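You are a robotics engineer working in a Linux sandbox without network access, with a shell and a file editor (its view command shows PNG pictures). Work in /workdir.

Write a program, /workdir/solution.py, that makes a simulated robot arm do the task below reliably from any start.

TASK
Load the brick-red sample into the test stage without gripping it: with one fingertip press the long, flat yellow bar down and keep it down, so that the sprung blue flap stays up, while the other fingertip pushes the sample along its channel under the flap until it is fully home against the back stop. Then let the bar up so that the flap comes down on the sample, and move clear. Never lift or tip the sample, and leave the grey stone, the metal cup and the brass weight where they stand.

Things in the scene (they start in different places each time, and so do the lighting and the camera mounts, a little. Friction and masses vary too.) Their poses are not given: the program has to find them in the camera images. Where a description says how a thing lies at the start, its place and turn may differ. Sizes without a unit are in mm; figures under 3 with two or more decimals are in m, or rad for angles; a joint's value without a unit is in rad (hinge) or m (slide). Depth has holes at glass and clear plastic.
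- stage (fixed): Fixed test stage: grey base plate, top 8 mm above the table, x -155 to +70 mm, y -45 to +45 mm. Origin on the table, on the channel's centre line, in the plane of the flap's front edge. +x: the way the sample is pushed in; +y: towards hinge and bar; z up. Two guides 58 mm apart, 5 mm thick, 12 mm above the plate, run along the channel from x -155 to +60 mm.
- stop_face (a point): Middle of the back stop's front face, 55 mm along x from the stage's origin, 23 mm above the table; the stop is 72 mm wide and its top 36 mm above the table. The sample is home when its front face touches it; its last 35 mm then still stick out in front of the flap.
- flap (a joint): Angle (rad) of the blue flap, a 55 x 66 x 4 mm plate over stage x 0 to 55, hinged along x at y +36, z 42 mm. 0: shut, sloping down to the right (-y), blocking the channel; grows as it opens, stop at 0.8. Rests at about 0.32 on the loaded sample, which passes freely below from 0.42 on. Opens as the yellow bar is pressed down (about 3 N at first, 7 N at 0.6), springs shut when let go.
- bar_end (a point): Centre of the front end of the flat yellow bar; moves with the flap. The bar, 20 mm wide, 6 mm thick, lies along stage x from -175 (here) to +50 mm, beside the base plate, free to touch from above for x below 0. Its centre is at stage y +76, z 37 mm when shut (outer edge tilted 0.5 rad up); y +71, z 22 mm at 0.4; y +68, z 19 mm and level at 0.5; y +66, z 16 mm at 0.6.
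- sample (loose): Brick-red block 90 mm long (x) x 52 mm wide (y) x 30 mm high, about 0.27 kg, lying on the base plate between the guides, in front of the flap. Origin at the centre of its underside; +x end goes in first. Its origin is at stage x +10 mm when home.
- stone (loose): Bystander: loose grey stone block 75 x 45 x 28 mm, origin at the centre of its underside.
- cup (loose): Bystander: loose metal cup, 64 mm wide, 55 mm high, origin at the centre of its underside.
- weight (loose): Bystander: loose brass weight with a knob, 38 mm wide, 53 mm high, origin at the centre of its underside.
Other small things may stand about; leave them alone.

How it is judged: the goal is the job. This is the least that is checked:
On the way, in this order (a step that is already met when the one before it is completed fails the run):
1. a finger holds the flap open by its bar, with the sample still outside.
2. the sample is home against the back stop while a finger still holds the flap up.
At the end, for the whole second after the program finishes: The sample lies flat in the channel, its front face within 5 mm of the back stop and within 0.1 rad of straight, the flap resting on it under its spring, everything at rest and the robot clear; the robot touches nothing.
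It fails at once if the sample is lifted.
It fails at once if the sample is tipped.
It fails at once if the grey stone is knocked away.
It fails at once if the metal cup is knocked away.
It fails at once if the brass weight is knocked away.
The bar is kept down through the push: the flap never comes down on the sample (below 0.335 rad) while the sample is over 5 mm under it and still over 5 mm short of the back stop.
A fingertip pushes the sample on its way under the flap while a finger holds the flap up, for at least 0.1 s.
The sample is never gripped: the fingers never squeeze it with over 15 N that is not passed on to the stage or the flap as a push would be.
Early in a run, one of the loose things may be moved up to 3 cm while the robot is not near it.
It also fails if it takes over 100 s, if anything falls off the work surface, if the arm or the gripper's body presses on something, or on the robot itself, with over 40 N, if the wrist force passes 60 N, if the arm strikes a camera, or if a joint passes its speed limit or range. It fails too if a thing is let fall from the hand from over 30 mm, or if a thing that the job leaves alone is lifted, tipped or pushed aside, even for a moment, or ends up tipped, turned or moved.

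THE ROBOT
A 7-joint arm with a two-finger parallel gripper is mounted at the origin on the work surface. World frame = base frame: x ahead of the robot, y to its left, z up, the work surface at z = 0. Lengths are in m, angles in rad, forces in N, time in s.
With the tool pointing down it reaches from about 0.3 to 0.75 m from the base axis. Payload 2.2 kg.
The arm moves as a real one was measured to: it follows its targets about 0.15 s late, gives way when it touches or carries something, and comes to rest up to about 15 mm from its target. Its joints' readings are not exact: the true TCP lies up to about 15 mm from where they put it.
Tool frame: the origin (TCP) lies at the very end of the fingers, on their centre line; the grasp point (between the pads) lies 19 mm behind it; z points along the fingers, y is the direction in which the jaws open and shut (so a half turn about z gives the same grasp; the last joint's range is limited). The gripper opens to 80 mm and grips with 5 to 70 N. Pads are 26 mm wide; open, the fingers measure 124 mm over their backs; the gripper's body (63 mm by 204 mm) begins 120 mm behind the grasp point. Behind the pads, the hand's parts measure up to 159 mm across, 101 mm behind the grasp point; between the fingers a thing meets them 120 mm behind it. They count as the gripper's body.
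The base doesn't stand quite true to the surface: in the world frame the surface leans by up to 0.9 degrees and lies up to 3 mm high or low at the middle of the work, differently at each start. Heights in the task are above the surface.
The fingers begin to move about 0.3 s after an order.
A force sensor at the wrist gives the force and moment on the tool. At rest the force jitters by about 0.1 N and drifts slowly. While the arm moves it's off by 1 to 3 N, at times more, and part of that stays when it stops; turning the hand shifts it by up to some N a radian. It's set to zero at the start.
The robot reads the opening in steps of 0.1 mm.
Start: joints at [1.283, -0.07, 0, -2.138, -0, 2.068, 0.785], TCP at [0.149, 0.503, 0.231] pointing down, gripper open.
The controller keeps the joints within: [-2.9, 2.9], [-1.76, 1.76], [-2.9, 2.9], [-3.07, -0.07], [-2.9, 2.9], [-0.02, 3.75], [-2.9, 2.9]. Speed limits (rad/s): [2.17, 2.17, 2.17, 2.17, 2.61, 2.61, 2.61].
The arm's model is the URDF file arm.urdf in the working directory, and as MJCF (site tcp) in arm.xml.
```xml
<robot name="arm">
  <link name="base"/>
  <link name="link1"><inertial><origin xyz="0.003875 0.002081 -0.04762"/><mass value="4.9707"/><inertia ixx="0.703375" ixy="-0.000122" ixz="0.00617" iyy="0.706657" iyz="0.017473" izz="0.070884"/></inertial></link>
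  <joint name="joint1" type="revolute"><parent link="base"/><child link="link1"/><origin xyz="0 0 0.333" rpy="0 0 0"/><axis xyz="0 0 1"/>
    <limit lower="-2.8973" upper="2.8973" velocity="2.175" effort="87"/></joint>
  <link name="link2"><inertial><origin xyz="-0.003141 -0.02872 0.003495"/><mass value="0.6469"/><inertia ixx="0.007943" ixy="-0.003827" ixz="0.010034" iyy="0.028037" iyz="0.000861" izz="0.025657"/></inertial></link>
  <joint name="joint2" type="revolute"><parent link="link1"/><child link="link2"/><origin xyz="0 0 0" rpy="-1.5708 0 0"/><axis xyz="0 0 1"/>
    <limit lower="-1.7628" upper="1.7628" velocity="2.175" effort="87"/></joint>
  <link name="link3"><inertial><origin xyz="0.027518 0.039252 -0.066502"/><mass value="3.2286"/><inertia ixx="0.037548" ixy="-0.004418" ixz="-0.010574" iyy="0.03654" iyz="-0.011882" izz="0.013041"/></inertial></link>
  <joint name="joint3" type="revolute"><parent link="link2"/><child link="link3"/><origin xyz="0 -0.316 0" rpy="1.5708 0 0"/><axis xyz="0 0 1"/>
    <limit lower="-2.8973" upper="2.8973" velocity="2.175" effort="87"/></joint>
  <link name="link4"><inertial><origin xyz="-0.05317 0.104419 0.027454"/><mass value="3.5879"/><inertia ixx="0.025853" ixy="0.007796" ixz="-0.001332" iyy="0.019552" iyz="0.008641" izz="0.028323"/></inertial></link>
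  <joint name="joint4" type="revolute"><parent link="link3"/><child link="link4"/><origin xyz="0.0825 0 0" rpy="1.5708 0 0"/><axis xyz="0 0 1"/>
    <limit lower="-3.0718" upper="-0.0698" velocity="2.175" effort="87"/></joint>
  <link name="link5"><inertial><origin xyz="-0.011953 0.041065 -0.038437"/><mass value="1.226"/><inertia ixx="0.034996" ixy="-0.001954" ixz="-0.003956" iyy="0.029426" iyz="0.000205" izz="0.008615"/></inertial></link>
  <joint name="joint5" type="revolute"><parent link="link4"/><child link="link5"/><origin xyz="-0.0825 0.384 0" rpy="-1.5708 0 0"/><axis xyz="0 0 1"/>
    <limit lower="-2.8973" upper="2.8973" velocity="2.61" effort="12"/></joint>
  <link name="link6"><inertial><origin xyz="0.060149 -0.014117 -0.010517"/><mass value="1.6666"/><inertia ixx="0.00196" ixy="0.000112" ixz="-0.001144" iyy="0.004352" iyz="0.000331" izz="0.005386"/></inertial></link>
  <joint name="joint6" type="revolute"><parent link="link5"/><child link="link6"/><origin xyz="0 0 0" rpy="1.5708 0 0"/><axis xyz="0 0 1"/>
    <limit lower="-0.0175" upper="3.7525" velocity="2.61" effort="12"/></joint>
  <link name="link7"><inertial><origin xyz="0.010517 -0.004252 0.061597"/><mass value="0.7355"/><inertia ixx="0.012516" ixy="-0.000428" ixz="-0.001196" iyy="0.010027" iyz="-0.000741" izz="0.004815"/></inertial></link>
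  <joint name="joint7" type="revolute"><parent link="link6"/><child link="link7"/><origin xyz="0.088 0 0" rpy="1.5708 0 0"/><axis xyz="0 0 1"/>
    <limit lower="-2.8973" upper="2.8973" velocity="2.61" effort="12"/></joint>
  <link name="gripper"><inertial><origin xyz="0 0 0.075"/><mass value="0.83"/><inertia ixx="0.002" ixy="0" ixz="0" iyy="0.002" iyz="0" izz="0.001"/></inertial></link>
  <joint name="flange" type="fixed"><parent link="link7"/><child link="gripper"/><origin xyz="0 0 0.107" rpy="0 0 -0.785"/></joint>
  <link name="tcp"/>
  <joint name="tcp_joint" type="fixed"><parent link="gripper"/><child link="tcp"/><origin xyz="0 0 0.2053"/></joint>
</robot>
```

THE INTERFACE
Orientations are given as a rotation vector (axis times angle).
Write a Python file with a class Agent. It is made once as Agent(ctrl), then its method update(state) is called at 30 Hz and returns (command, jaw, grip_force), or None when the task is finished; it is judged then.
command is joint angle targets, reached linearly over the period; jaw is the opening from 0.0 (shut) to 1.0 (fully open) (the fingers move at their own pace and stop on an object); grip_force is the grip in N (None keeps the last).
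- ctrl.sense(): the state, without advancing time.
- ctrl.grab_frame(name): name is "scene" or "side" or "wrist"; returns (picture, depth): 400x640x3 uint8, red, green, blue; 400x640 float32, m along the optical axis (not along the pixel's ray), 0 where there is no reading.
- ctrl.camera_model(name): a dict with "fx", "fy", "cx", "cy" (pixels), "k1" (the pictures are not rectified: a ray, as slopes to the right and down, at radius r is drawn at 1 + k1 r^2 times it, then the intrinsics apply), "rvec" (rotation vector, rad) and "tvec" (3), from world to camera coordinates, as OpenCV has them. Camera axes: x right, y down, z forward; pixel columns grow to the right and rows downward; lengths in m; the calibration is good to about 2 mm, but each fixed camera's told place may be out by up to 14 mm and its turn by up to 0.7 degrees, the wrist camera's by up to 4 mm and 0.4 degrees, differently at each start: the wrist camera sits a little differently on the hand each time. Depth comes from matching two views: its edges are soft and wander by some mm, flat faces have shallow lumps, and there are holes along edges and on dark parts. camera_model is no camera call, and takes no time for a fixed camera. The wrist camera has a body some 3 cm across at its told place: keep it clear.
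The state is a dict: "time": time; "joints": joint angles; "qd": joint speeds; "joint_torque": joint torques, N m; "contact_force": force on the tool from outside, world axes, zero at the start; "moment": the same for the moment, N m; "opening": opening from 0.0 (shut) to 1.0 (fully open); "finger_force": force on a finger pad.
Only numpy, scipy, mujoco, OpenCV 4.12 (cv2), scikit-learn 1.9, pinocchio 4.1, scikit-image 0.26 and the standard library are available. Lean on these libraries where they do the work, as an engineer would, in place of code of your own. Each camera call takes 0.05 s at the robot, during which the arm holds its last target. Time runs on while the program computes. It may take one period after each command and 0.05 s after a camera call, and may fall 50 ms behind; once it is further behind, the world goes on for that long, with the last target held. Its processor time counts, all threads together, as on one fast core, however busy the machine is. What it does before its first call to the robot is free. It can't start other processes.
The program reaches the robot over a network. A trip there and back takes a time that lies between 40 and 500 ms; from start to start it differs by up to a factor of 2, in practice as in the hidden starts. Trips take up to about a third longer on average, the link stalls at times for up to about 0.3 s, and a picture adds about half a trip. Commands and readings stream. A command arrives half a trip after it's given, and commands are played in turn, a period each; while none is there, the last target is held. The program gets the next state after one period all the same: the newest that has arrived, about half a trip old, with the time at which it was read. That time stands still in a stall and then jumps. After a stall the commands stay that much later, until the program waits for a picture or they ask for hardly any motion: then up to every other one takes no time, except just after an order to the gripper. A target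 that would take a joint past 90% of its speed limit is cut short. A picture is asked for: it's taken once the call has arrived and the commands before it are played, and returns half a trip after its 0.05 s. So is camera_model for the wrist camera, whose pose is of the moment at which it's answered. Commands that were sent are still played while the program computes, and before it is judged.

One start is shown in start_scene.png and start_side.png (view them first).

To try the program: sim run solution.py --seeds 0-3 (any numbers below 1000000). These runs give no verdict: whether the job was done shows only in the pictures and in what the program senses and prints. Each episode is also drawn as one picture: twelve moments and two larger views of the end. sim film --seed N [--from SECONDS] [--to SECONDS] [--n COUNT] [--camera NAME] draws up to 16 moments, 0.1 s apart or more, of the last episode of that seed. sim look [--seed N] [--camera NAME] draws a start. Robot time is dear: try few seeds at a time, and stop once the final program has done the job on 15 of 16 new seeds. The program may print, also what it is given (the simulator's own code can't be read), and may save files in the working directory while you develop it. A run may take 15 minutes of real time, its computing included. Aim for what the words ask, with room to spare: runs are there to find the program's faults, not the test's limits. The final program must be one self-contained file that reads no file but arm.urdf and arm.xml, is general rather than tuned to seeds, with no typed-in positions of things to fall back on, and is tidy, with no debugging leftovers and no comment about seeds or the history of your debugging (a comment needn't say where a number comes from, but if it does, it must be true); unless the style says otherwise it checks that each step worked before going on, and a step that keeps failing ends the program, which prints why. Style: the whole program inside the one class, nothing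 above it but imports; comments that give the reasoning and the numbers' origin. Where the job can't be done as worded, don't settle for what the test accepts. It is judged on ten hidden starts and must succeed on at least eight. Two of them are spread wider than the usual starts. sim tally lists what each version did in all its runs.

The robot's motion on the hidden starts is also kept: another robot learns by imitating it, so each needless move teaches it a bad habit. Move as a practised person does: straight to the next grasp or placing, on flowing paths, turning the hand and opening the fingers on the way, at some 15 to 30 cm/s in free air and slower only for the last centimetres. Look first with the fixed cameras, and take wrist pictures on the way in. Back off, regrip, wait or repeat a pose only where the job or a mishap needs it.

View /workdir/start_scene.png

View /workdir/start_side.png

```bash
cd /workdir; ls -la; cat arm.xml; sim --help; sim run --help; nproc
```

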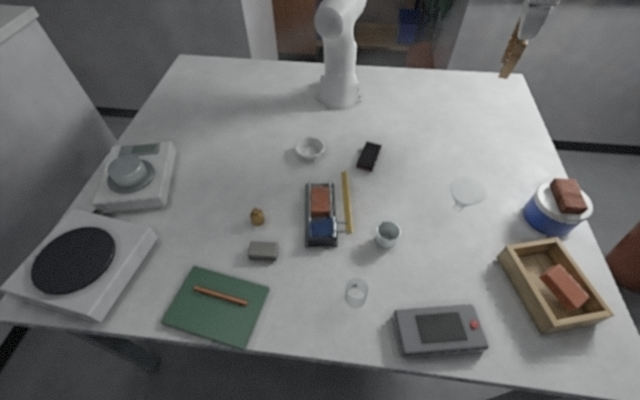

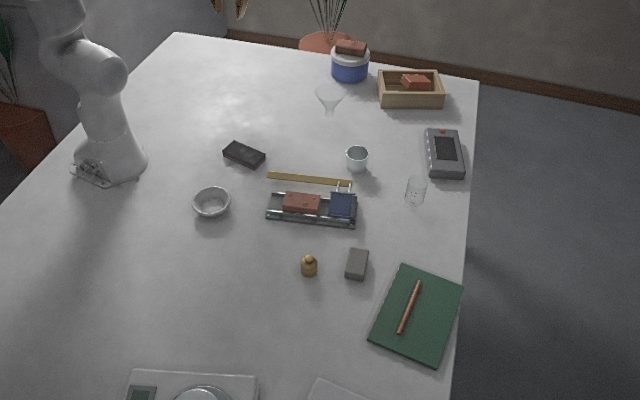

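```text
total 640
drwxr-xr-x  3 agent agent   4096 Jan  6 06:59 .
drwxr-xr-x 23 root  root    4096 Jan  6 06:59 ..
-rw-r--r--  1 agent agent   3568 Jan  1  1970 arm.urdf
-rw-r--r--  1 agent agent   2539 Jan  1  1970 arm.xml
drwxr-xr-x  2 agent agent   4096 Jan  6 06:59 pics
-rw-r--r--  1 agent agent 306476 Jan  1  1970 start_scene.png
-rw-r--r--  1 agent agent 327650 Jan  1  1970 start_side.png
<mujoco model="arm">
  <compiler angle="radian" eulerseq="XYZ"/>
  <worldbody>
    <body name="link1" pos="0 0 0.333" euler="0 0 0">
      <joint name="joint1" axis="0 0 1" range="-2.8973 2.8973" armature="0.178"/>
      <inertial pos="0.003875 0.002081 -0.04762" mass="4.9707" fullinertia="0.703375 0.706657 0.070884 -0.000122 0.00617 0.017473"/>
      <body name="link2" pos="0 0 0" euler="-1.5708 0 0">
        <joint name="joint2" axis="0 0 1" range="-1.7628 1.7628" armature="0.224"/>
        <inertial pos="-0.003141 -0.02872 0.003495" mass="0.6469" fullinertia="0.007943 0.028037 0.025657 -0.003827 0.010034 0.000861"/>
        <body name="link3" pos="0 -0.316 0" euler="1.5708 0 0">
          <joint name="joint3" axis="0 0 1" range="-2.8973 2.8973" armature="0.163"/>
          <inertial pos="0.027518 0.039252 -0.066502" mass="3.2286" fullinertia="0.037548 0.03654 0.013041 -0.004418 -0.010574 -0.011882"/>
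          <body name="link4" pos="0.0825 0 0" euler="1.5708 0 0">
            <joint name="joint4" axis="0 0 1" range="-3.0718 -0.0698" armature="0.0147"/>
            <inertial pos="-0.05317 0.104419 0.027454" mass="3.5879" fullinertia="0.025853 0.019552 0.028323 0.007796 -0.001332 0.008641"/>
            <body name="link5" pos="-0.0825 0.384 0" euler="-1.5708 0 0">
              <joint name="joint5" axis="0 0 1" range="-2.8973 2.8973" armature="0.0793"/>
              <inertial pos="-0.011953 0.041065 -0.038437" mass="1.226" fullinertia="0.034996 0.029426 0.008615 -0.001954 -0.003956 0.000205"/>
              <body name="link6" pos="0 0 0" euler="1.5708 0 0">
                <joint name="joint6" axis="0 0 1" range="-0.0175 3.7525" armature="0.0414"/>
                <inertial pos="0.060149 -0.014117 -0.010517" mass="1.6666" fullinertia="0.00196 0.004352 0.005386 0.000112 -0.001144 0.000331"/>
                <body name="link7" pos="0.088 0 0" euler="1.5708 0 0">
                  <joint name="joint7" axis="0 0 1" range="-2.8973 2.8973" armature="0.0268"/>
                  <inertial pos="0.010517 -0.004252 0.061597" mass="0.7355" fullinertia="0.012516 0.010027 0.004815 -0.000428 -0.001196 -0.000741"/>
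                  <body name="gripper" pos="0 0 0.107" euler="0 0 -0.785">
                    <inertial pos="0 0 0.075" mass="0.83" diaginertia="0.002 0.002 0.001"/>
                    <site name="tcp" pos="0 0 0.2053"/>
                  </body>
                </body>
              </body>
            </body>
          </body>
        </body>
      </body>
    </body>
  </worldbody>
</mujoco>usage: sim [-h] {run,look,film,tally} ...

positional arguments:
  {run,look,film,tally}

options:
  -h, --help            show this help message and exit
usage: sim run [-h] [--seeds SEEDS] [--film] program

positional arguments:
  program

options:
  -h, --help     show this help message and exit
  --seeds SEEDS
  --film
4
```

```bash
cd /workdir; sim look --help; sim film --help; sim look --seed 1; sim look --seed 2 --camera wrist; ls pics; python -c "
import cv2
for n in ['scene','side']:
    a=cv2.imread(f'start_{n}.png'); cv2.imwrite(f'/tmp/z_{n}.png',cv2.resize(a[140:280,230:410],None,fx=6,fy=6,interpolation=cv2.INTER_CUBIC))
"
```

View /tmp/z_side.png

```text
usage: sim look [-h] [--seed SEED] [--camera CAMERA]

options:
  -h, --help       show this help message and exit
  --seed SEED
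  --camera CAMERA
usage: sim film [-h] [--seed SEED] [--from START] [--to STOP] [--n N]
                [--camera CAMERA]

options:
  -h, --help       show this help message and exit
  --seed SEED
  --from START
  --to STOP
  --n N
  --camera CAMERA
picture: /workdir/pics/look_1.png
picture: /workdir/pics/look_2.png
look_1.png
look_2.png
```

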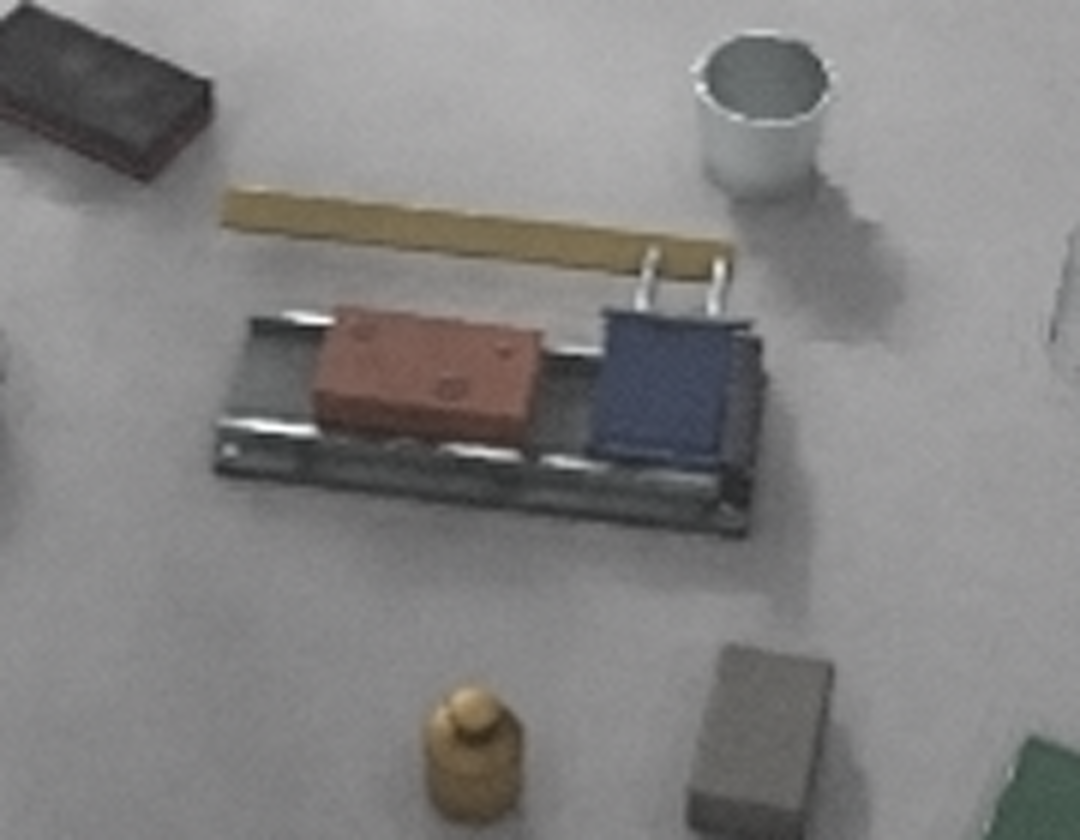

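View /workdir/pics/look_1.png

View /workdir/pics/look_2.png

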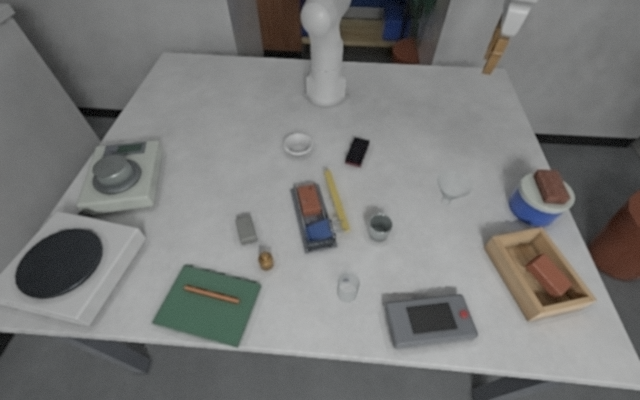

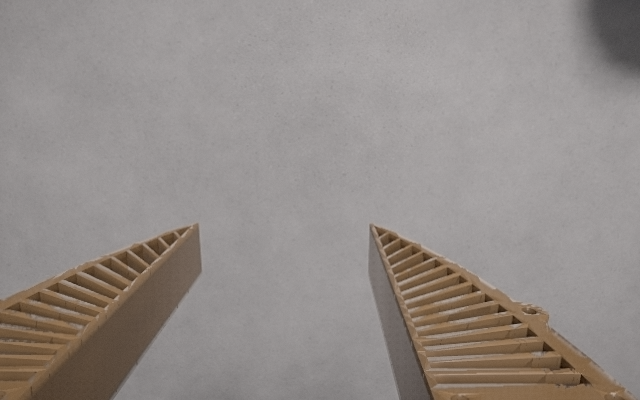

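```bash
cd /workdir; mkdir -p dev data; cat > dev/grab.py <<'E'
import numpy as np, pickle, time, glob
class Agent:
    def __init__(s, ctrl):
        s.c=ctrl; s.n=0
    def update(s, st):
        d={'st':st}
        for n in ['scene','side','wrist']:
            t0=s.c.sense()['time']
            d[n]=s.c.grab_frame(n)+(s.c.camera_model(n),)
            print(n,t0,s.c.sense()['time'],d[n][2])
        print(st)
        k=len(glob.glob('/workdir/data/g*.pkl'))
        pickle.dump(d,open(f'/workdir/data/g{k}.pkl','wb'))
        return None
E
sim run dev/grab.py --seeds 0-2; ls data
```

```text
seed 0: ran (4.2 s)
  peaks (forces smoothed over 0.04 s; joint_speed as a share of its limit): {'wrist_N': 0.04, 'joint_speed': 0.0}
  printed:
    scene 0.0 0.5167 {'fx': 331.5073947451176, 'fy': 331.5073947451176, 'cx': 319.3164988391245, 'cy': 200.0059573241422, 'k1': 0.021089271346627057, 'rvec': array([ 1.73150626,  1.99458451, -0.63194598]), 'tvec': array([ 0.0601003 , -0.41003354,  1.33781361])}
    side 0.5167 1.3583 {'fx': 461.593194830195, 'fy': 461.593194830195, 'cx': 319.9308365313318, 'cy': 195.40751762497703, 'k1': -0.10235738536347762, 'rvec': array([ 2.34833195,  0.30808852, -0.1211919 ]), 'tvec': array([-0.55014399, -0.06437351,  1.27737858])}
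    wrist 1.3583 2.625 {'fx': 411.95406949704306, 'fy': 411.95406949704306, 'cx': 322.8764043057288, 'cy': 195.12028725789128, 'k1': -0.015294052988933321, 'rvec': array([-2.88628339,  0.4185364 ,  0.04682098]), 'tvec': array([-0.01893494,  0.4822505 ,  0.53752374])}
    {'time': 0.0, 'joints': array([ 1.28299865e+00, -7.12213467e-02,  2.67526157e-06, -2.14038886e+00,
           -6.44692012e-08,  2.06790609e+00,  7.85002631e-01]), 'qd': array([-0.00118341, -0.00014718, -0.000929  ,  0.00020982,  0.00042279,
            0.00242664,  0.00032242]), 'joint_torque': array([ -0.13448762, -27.93675224,  -0.14151376,  22.96858106,
             0.56023819,   2.476564  ,   0.09040351]), 'contact_force': array([0., 0., 0.]), 'moment': array([-0.00345562, -0.00223522, -0.0051978 ]), 'finger_force': 0.0, 'opening': 0.9991801242236025}
seed 1: ran (4.21 s)
  peaks (forces smoothed over 0.04 s; joint_speed as a share of its limit): {'wrist_N': 0.02, 'joint_speed': 0.0}
  printed:
    scene 0.0 0.5333 {'fx': 331.5073947451176, 'fy': 331.5073947451176, 'cx': 319.3164988391245, 'cy': 200.0059573241422, 'k1': 0.021089271346627057, 'rvec': array([ 1.76541325,  1.92779107, -0.64863697]), 'tvec': array([ 0.02539891, -0.42190444,  1.31365346])}
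    side 0.5333 1.3333 {'fx': 461.593194830195, 'fy': 461.593194830195, 'cx': 319.9308365313318, 'cy': 195.40751762497703, 'k1': -0.10235738536347762, 'rvec': array([ 2.37828438,  0.25819266, -0.15101285]), 'tvec': array([-0.55770647, -0.04065598,  1.28046129])}
    wrist 1.3333 2.6667 {'fx': 411.95406949704306, 'fy': 411.95406949704306, 'cx': 322.8764043057288, 'cy': 195.12028725789128, 'k1': -0.015294052988933321, 'rvec': array([-2.88628618,  0.41853647,  0.04681998]), 'tvec': array([-0.01893284,  0.48225538,  0.53752514])}
    {'time': 0.0, 'joints': array([ 1.28300039e+00, -7.12090736e-02,  1.55954722e-07, -2.14038040e+00,
            1.77612818e-07,  2.06791378e+00,  7.84999464e-01]), 'qd': array([-0.00112839,  0.00023874,  0.00130336,  0.00094346,  0.00063167,
            0.00105971,  0.00068876]), 'joint_torque': array([ -0.39362809, -27.54362191,  -0.39144024,  23.12975599,
             0.61725523,   2.52960435,   0.08967262]), 'contact_force': array([0., 0., 0.]), 'moment': array([ 0.00512924, -0.01173546,  0.00347205]), 'finger_force': 0.0, 'opening': 0.9991801242236025}
seed 2: ran (3.55 s)
  peaks (forces smoothed over 0.04 s; joint_speed as a share of its limit): {'wrist_N': 0.03, 'joint_speed': 0.0}
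  printed:
    scene 0.0 0.425 {'fx': 331.5073947451176, 'fy': 331.5073947451176, 'cx': 319.3164988391245, 'cy': 200.0059573241422, 'k1': 0.021089271346627057, 'rvec': array([ 1.73035247,  2.00472495, -0.65527354]), 'tvec': array([ 0.07737693, -0.43156634,  1.32838914])}
    side 0.425 1.0083 {'fx': 461.593194830195, 'fy': 461.593194830195, 'cx': 319.9308365313318, 'cy': 195.40751762497703, 'k1': -0.10235738536347762, 'rvec': array([ 2.38864046,  0.31195791, -0.09120663]), 'tvec': array([-0.57408065, -0.08300766,  1.2750633 ])}
    wrist 1.0083 2.0583 {'fx': 411.95406949704306, 'fy': 411.95406949704306, 'cx': 322.8764043057288, 'cy': 195.12028725789128, 'k1': -0.015294052988933321, 'rvec': array([-2.88628387,  0.41853687,  0.04682091]), 'tvec': array([-0.01892544,  0.48224601,  0.53752563])}
    {'time': 0.0, 'joints': array([ 1.28300223e+00, -7.12221592e-02,  1.53168093e-06, -2.14039154e+00,
           -1.57826046e-06,  2.06791247e+00,  7.85000448e-01]), 'qd': array([ 0.0008943 ,  0.0002063 ,  0.00075605, -0.00144662,  0.00020312,
            0.00065662,  0.00049379]), 'joint_torque': array([-7.07856450e-02, -2.80050120e+01, -1.40814669e-01,  2.29483703e+01,
            5.79111075e-01,  2.47466778e+00,  1.82108401e-02]), 'contact_force': array([0., 0., 0.]), 'moment': array([ 0.00129178,  0.0067393 , -0.00367048]), 'finger_force': 0.0, 'opening': 0.9991801242236025}
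3 run
g0.pkl
g1.pkl
g2.pkl
```

```bash
cd /workdir; cat > dev/u.py <<'E'
import numpy as np, cv2, pickle, mujoco
from scipy.spatial.transform import Rotation as Rot
M=mujoco.MjModel.from_xml_path('/workdir/arm.xml'); D=mujoco.MjData(M)
def fk(q):
    D.qpos[:]=q; mujoco.mj_kinematics(M,D); return D.site_xpos[0].copy(), D.site_xmat[0].reshape(3,3).copy()
def cloud(depth,m):
    v,u=np.mgrid[:400,:640]; x=(u-m['cx'])/m['fx']; y=(v-m['cy'])/m['fy']; a,b=x,y
    for _ in range(6):
        s=1+m['k1']*(a*a+b*b); a,b=x/s,y/s
    P=np.dstack([a*depth,b*depth,depth]); R=Rot.from_rotvec(m['rvec']).as_matrix()
    return (P-m['tvec'])@R
def cm(z,lo,hi,valid):
    im=cv2.applyColorMap(np.clip((z-lo)/(hi-lo)*255,0,255).astype('uint8'),cv2.COLORMAP_TURBO); im[~valid]=0; return im
E
cat > /tmp/a.py <<'E'
import sys; sys.path.insert(0,'/workdir/dev')
from u import *
np.set_printoptions(precision=4,suppress=True)
rows=[];r2=[]
for k in range(3):
    d=pickle.load(open(f'/workdir/data/g{k}.pkl','rb'))
    row=[]
    for n in ['scene','side']:
        im,dp,m=d[n]; P=cloud(dp,m)
        print(n,-Rot.from_rotvec(m['rvec']).as_matrix().T@m['tvec'])
        row+=[im[140:280,230:410,::-1],cm(P[...,2],-.02,.06,dp>0)[140:280,230:410]]
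    rows.append(cv2.resize(np.hstack(row),None,fx=2.4,fy=2.4,interpolation=cv2.INTER_NEAREST))
    im,dp,m=d['wrist']; p,R=fk(d['st']['joints']); Rc=Rot.from_rotvec(m['rvec']).as_matrix()
    print('cam in tool',R.T@(-Rc.T@m['tvec']-p),'\n',R.T@Rc.T,'\n',R)
    T=(cloud(dp,m)-p)@R
    r2.append(np.hstack([im[...,::-1],cm(T[...,2],-.12,.02,dp>0)]))
    for z in [-.002,-.005,-.01,-.02,-.04,-.06]:
        for s in [-1,1]:
            q=T[(dp>0)&(abs(T[...,2]-z)<.002)&(T[...,1]*s>0)]
            if len(q): print(z,s,len(q),np.percentile(q[:,0],[2,50,98]),np.percentile(q[:,1],[2,50,98]))
cv2.imwrite('/tmp/a.png',np.vstack(rows)); cv2.imwrite('/tmp/b.png',np.vstack(r2))
E
python /tmp/a.py
```

View /tmp/a.png

View /tmp/b.png

```text
scene [1.1349 0.0853 0.8134]
side [ 0.7659 -0.749   0.9026]
cam in tool [ 0.0665  0.0188 -0.1847] 
 [[-0.0001 -0.9746 -0.2238]
 [ 1.     -0.0003  0.0006]
 [-0.0006 -0.2238  0.9746]] 
 [[ 0.2838  0.9589 -0.0004]
 [ 0.9589 -0.2838 -0.0012]
 [-0.0013 -0.     -1.    ]]
-0.002 -1 61 [-0.0232 -0.0026  0.0097] [-0.0882 -0.0411 -0.0393]
-0.002 1 27 [-0.0418  0.0068  0.0104] [0.041  0.0426 0.0764]
-0.005 -1 112 [-0.0231 -0.0008  0.0102] [-0.0684 -0.04   -0.0387]
-0.005 1 52 [-0.0791  0.0035  0.0108] [0.0404 0.0429 0.1754]
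-0.01 -1 202 [-0.0182  0.0025  0.0102] [-0.0807 -0.04   -0.0382]
-0.01 1 73 [-0.0224  0.0096  0.011 ] [0.0402 0.0426 0.0738]
-0.02 -1 251 [-0.0168  0.0052  0.0103] [-0.0648 -0.0398 -0.0382]
-0.02 1 168 [-0.0238  0.0083  0.011 ] [0.0398 0.0438 0.0822]
-0.04 -1 486 [-0.018   0.0077  0.0109] [-0.0669 -0.0439 -0.0389]
-0.04 1 365 [-0.0208  0.009   0.011 ] [0.0398 0.0472 0.0714]
-0.06 -1 873 [-0.0148  0.009   0.0115] [-0.0709 -0.0439 -0.0391]
-0.06 1 573 [-0.0152  0.0096  0.0109] [0.0396 0.0501 0.0695]
scene [1.1363 0.0627 0.7806]
side [ 0.7808 -0.7477  0.8852]
cam in tool [ 0.0665  0.0188 -0.1847] 
 [[-0.0001 -0.9746 -0.2238]
 [ 1.     -0.0003  0.0006]
 [-0.0006 -0.2238  0.9746]] 
 [[ 0.2838  0.9589 -0.0004]
 [ 0.9589 -0.2838 -0.0012]
 [-0.0013 -0.     -1.    ]]
-0.002 -1 62 [-0.0236 -0.0015  0.0101] [-0.095  -0.0444 -0.0433]
-0.002 1 33 [-0.0372  0.0017  0.0101] [0.0373 0.0382 0.0978]
-0.005 -1 104 [-0.0286  0.0014  0.0107] [-0.0955 -0.0437 -0.0427]
-0.005 1 31 [-0.0307  0.0088  0.0108] [0.0372 0.0394 0.0933]
-0.01 -1 211 [-0.0157  0.0019  0.0112] [-0.0678 -0.0433 -0.0421]
-0.01 1 76 [-0.0282  0.0099  0.0111] [0.0368 0.0393 0.077 ]
-0.02 -1 255 [-0.0225  0.0043  0.0119] [-0.0652 -0.0435 -0.0423]
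-0.02 1 129 [-0.0134  0.0096  0.0115] [0.0366 0.0404 0.0786]
-0.04 -1 522 [-0.0179  0.0079  0.0122] [-0.0694 -0.0434 -0.0421]
-0.04 1 303 [-0.0118  0.0108  0.0124] [0.0364 0.0456 0.0757]
-0.06 -1 787 [-0.0156  0.0095  0.0123] [-0.0723 -0.0462 -0.0421]
-0.06 1 500 [-0.0172  0.0114  0.0126] [0.0363 0.0487 0.0713]
scene [1.1205 0.0742 0.8369]
side [ 0.7702 -0.7692  0.8681]
cam in tool [ 0.0665  0.0188 -0.1847] 
 [[-0.0001 -0.9746 -0.2238]
 [ 1.     -0.0003  0.0006]
 [-0.0006 -0.2238  0.9746]] 
 [[ 0.2838  0.9589 -0.0004]
 [ 0.9589 -0.2838 -0.0012]
 [-0.0013 -0.     -1.    ]]
-0.002 -1 57 [-0.0194 -0.0017  0.0098] [-0.0844 -0.0412 -0.0389]
-0.002 1 30 [-0.0345  0.0046  0.0107] [0.0416 0.0451 0.1109]
-0.005 -1 80 [-0.0218  0.0018  0.0112] [-0.0727 -0.0401 -0.0385]
-0.005 1 56 [-0.0381  0.005   0.0111] [0.0411 0.0423 0.078 ]
-0.01 -1 160 [-0.0174  0.0032  0.0116] [-0.0752 -0.0395 -0.0381]
-0.01 1 90 [-0.0173  0.0094  0.0112] [0.041  0.043  0.0723]
-0.02 -1 297 [-0.0161  0.0068  0.0113] [-0.076  -0.0394 -0.0377]
-0.02 1 160 [-0.0223  0.0081  0.0112] [0.0408 0.0435 0.0763]
-0.04 -1 557 [-0.0134  0.0074  0.0113] [-0.0771 -0.04   -0.0381]
-0.04 1 383 [-0.0135  0.0094  0.0113] [0.0407 0.0506 0.0837]
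-0.06 -1 780 [-0.0144  0.0086  0.0115] [-0.0704 -0.0401 -0.0385]
-0.06 1 602 [-0.013   0.0102  0.0119] [0.041  0.053  0.0748]
```

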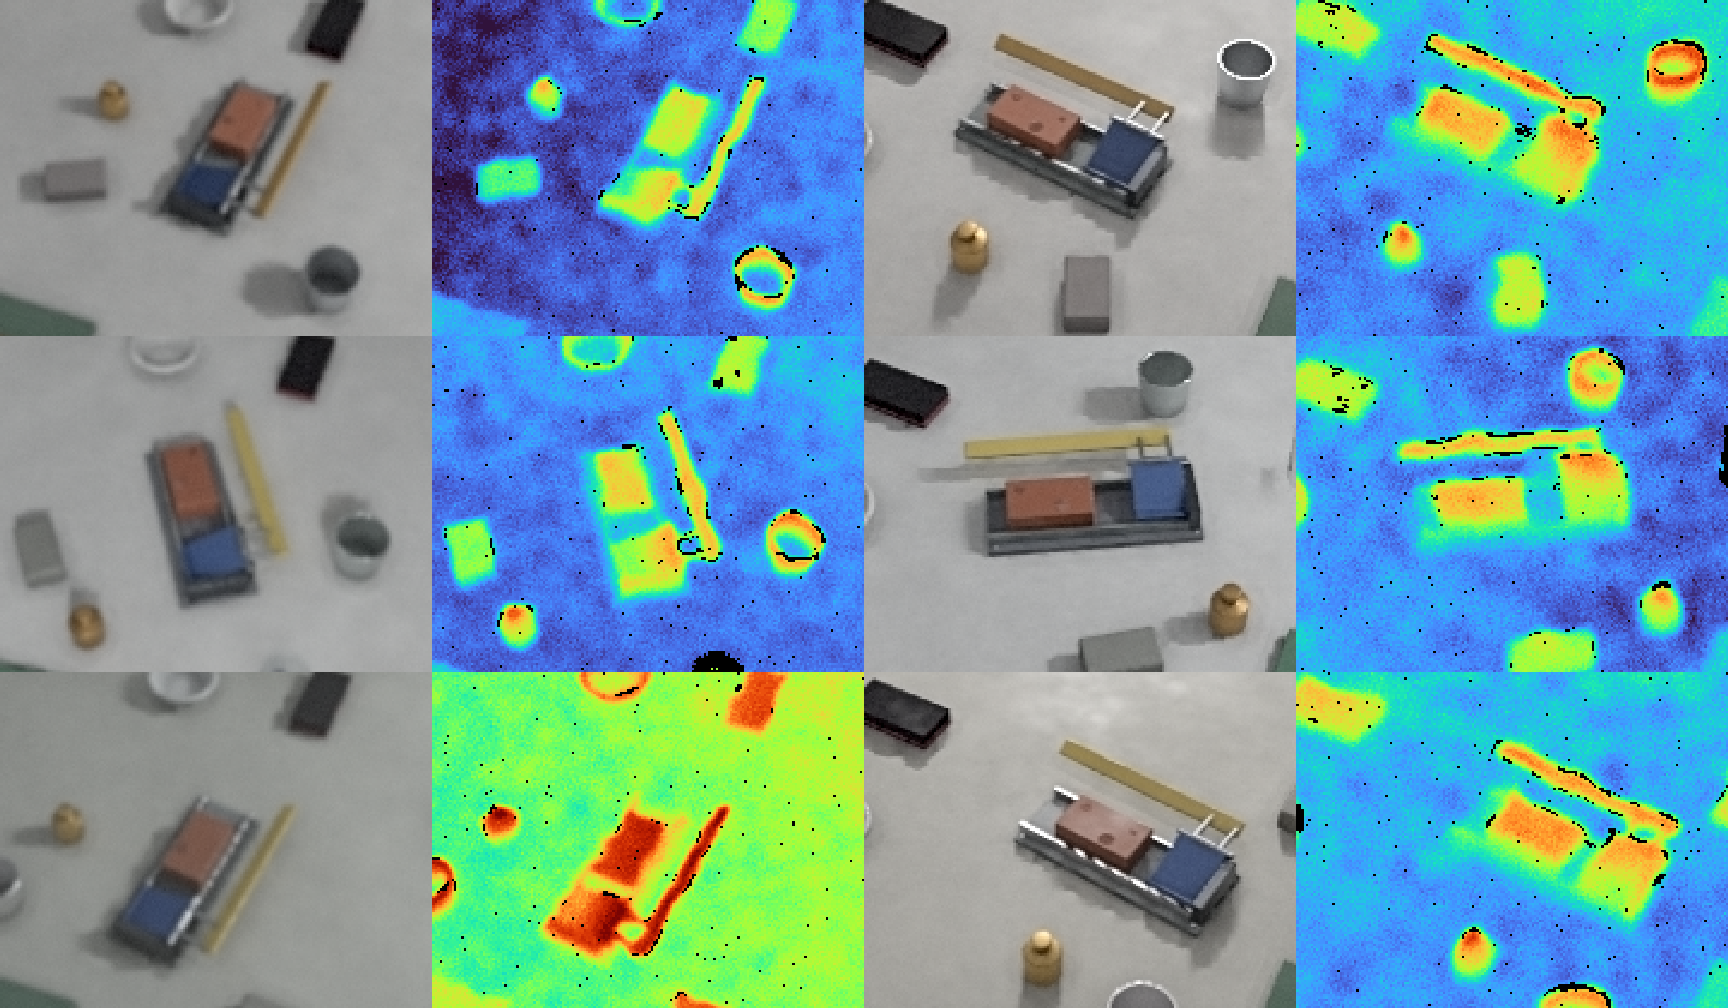

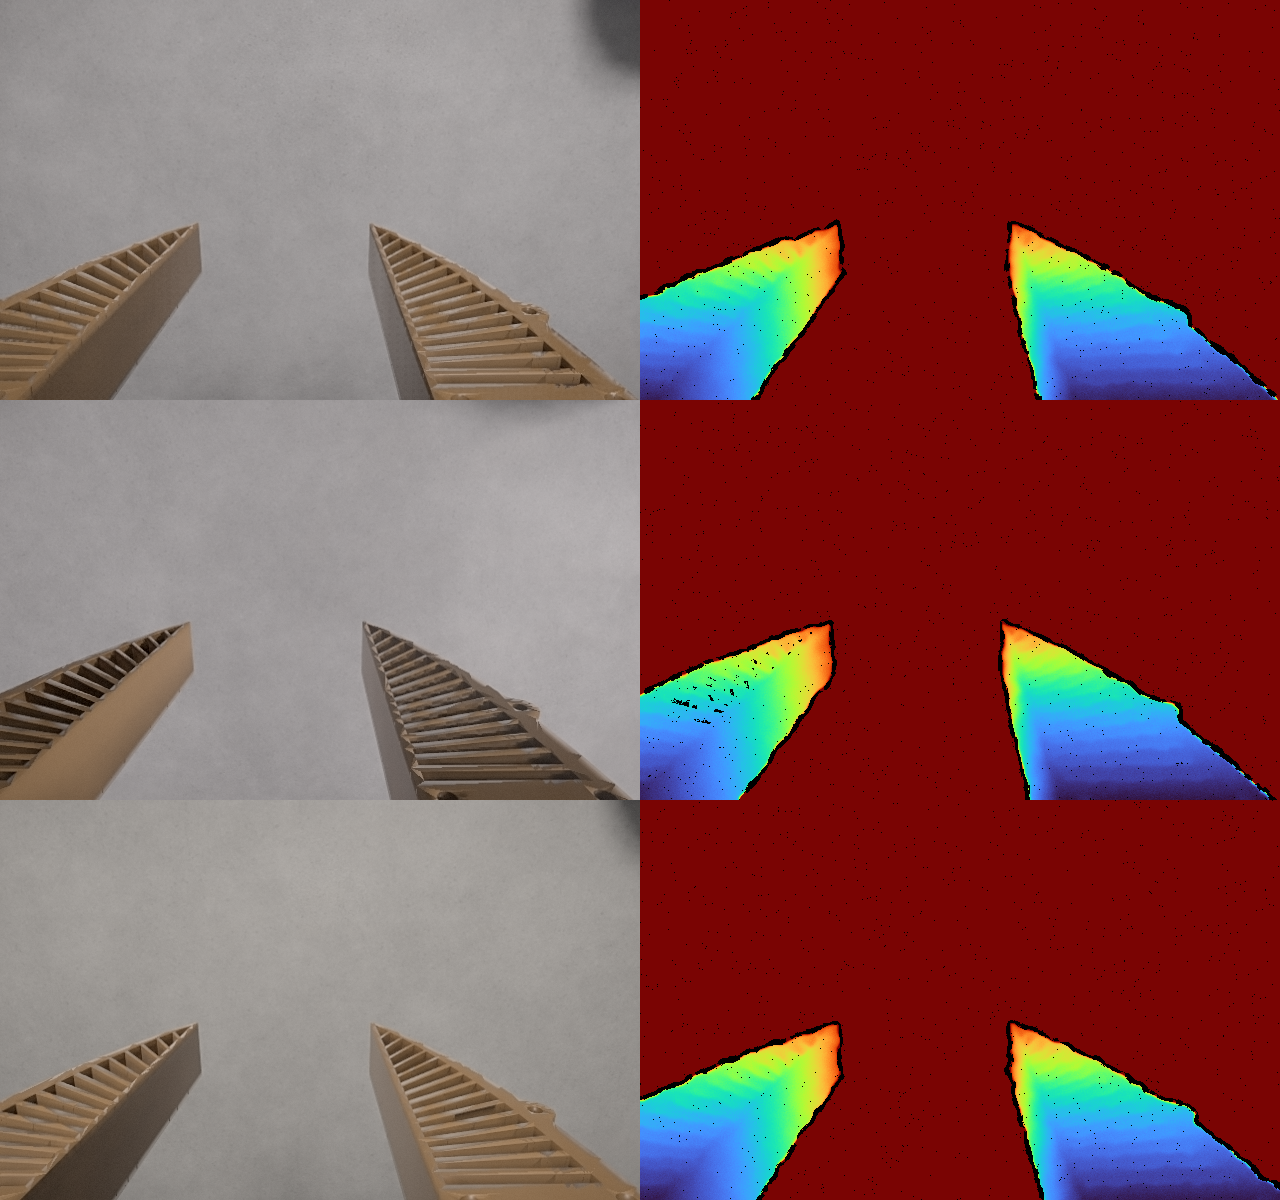

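```bash
cd /workdir; cat > /tmp/a.py <<'E'
import sys; sys.path.insert(0,'/workdir/dev')
from u import *
np.set_printoptions(precision=4,suppress=True)
rows=[]
for k in range(3):
    d=pickle.load(open(f'/workdir/data/g{k}.pkl','rb'))
    row=[]
    for n in ['scene','side']:
        im,dp,m=d[n]; P=cloud(dp,m)
        h=cv2.cvtColor(cv2.GaussianBlur(im,(3,3),0),cv2.COLOR_RGB2HSV)
        H,S,V=[h[...,i].astype(int) for i in range(3)]
        Y=(H>=16)&(H<=35)&(S>70); R=((H<13)|(H>172))&(S>70); B=(H>98)&(H<130)&(S>70)
        o=(im[...,::-1]*.4).astype('uint8'); o[Y]=(0,255,255);o[R]=(0,0,255);o[B]=(255,0,0)
        row.append(o)
        roi=np.zeros_like(Y); roi[150:250,255:370]=1
        print(k,n,[np.percentile(h[a&roi],[10,50,90],axis=0).T.astype(int).tolist() for a in (Y,R,B)],np.median(im[roi],axis=0))
    rows.append(np.hstack(row))
cv2.imwrite('/tmp/a.png',np.vstack(rows))
E
python /tmp/a.py
```

View /tmp/a.png

```text
0 scene [[[18, 18, 19], [77, 97, 112], [108, 118, 137]], [[7, 8, 8], [82, 112, 121], [73, 127, 133]], [[110, 111, 111], [79, 116, 131], [64, 78, 83]]] [149. 149. 147.]
0 side [[[18, 18, 18], [80, 107, 122], [119, 131, 149]], [[7, 8, 8], [84, 99, 126], [66, 145, 157]], [[111, 111, 112], [81, 100, 105], [80, 94, 98]]] [171. 169. 165.]
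1 scene [[[24, 24, 24], [76, 95, 107], [141, 151, 154]], [[7, 8, 8], [81, 111, 120], [96, 118, 124]], [[110, 110, 111], [82, 113, 123], [80, 108, 119]]] [154. 155. 154.]
1 side [[[24, 24, 24], [78, 98, 110], [142, 169, 173]], [[7, 8, 8], [88, 115, 125], [71, 132, 137]], [[110, 110, 110], [88, 114, 121], [68, 125, 135]]] [166. 160. 154.]
2 scene [[[20, 24, 24], [74, 84, 92], [115, 126, 142]], [[8, 8, 9], [76, 89, 95], [106, 118, 120]], [[110, 110, 111], [77, 100, 109], [86, 96, 101]]] [142. 144. 140.]
2 side [[[22, 22, 22], [78, 102, 112], [134, 145, 151]], [[6, 7, 8], [73, 97, 113], [47, 75, 136]], [[110, 111, 111], [80, 106, 109], [96, 114, 118]]] [172. 170. 165.]
```

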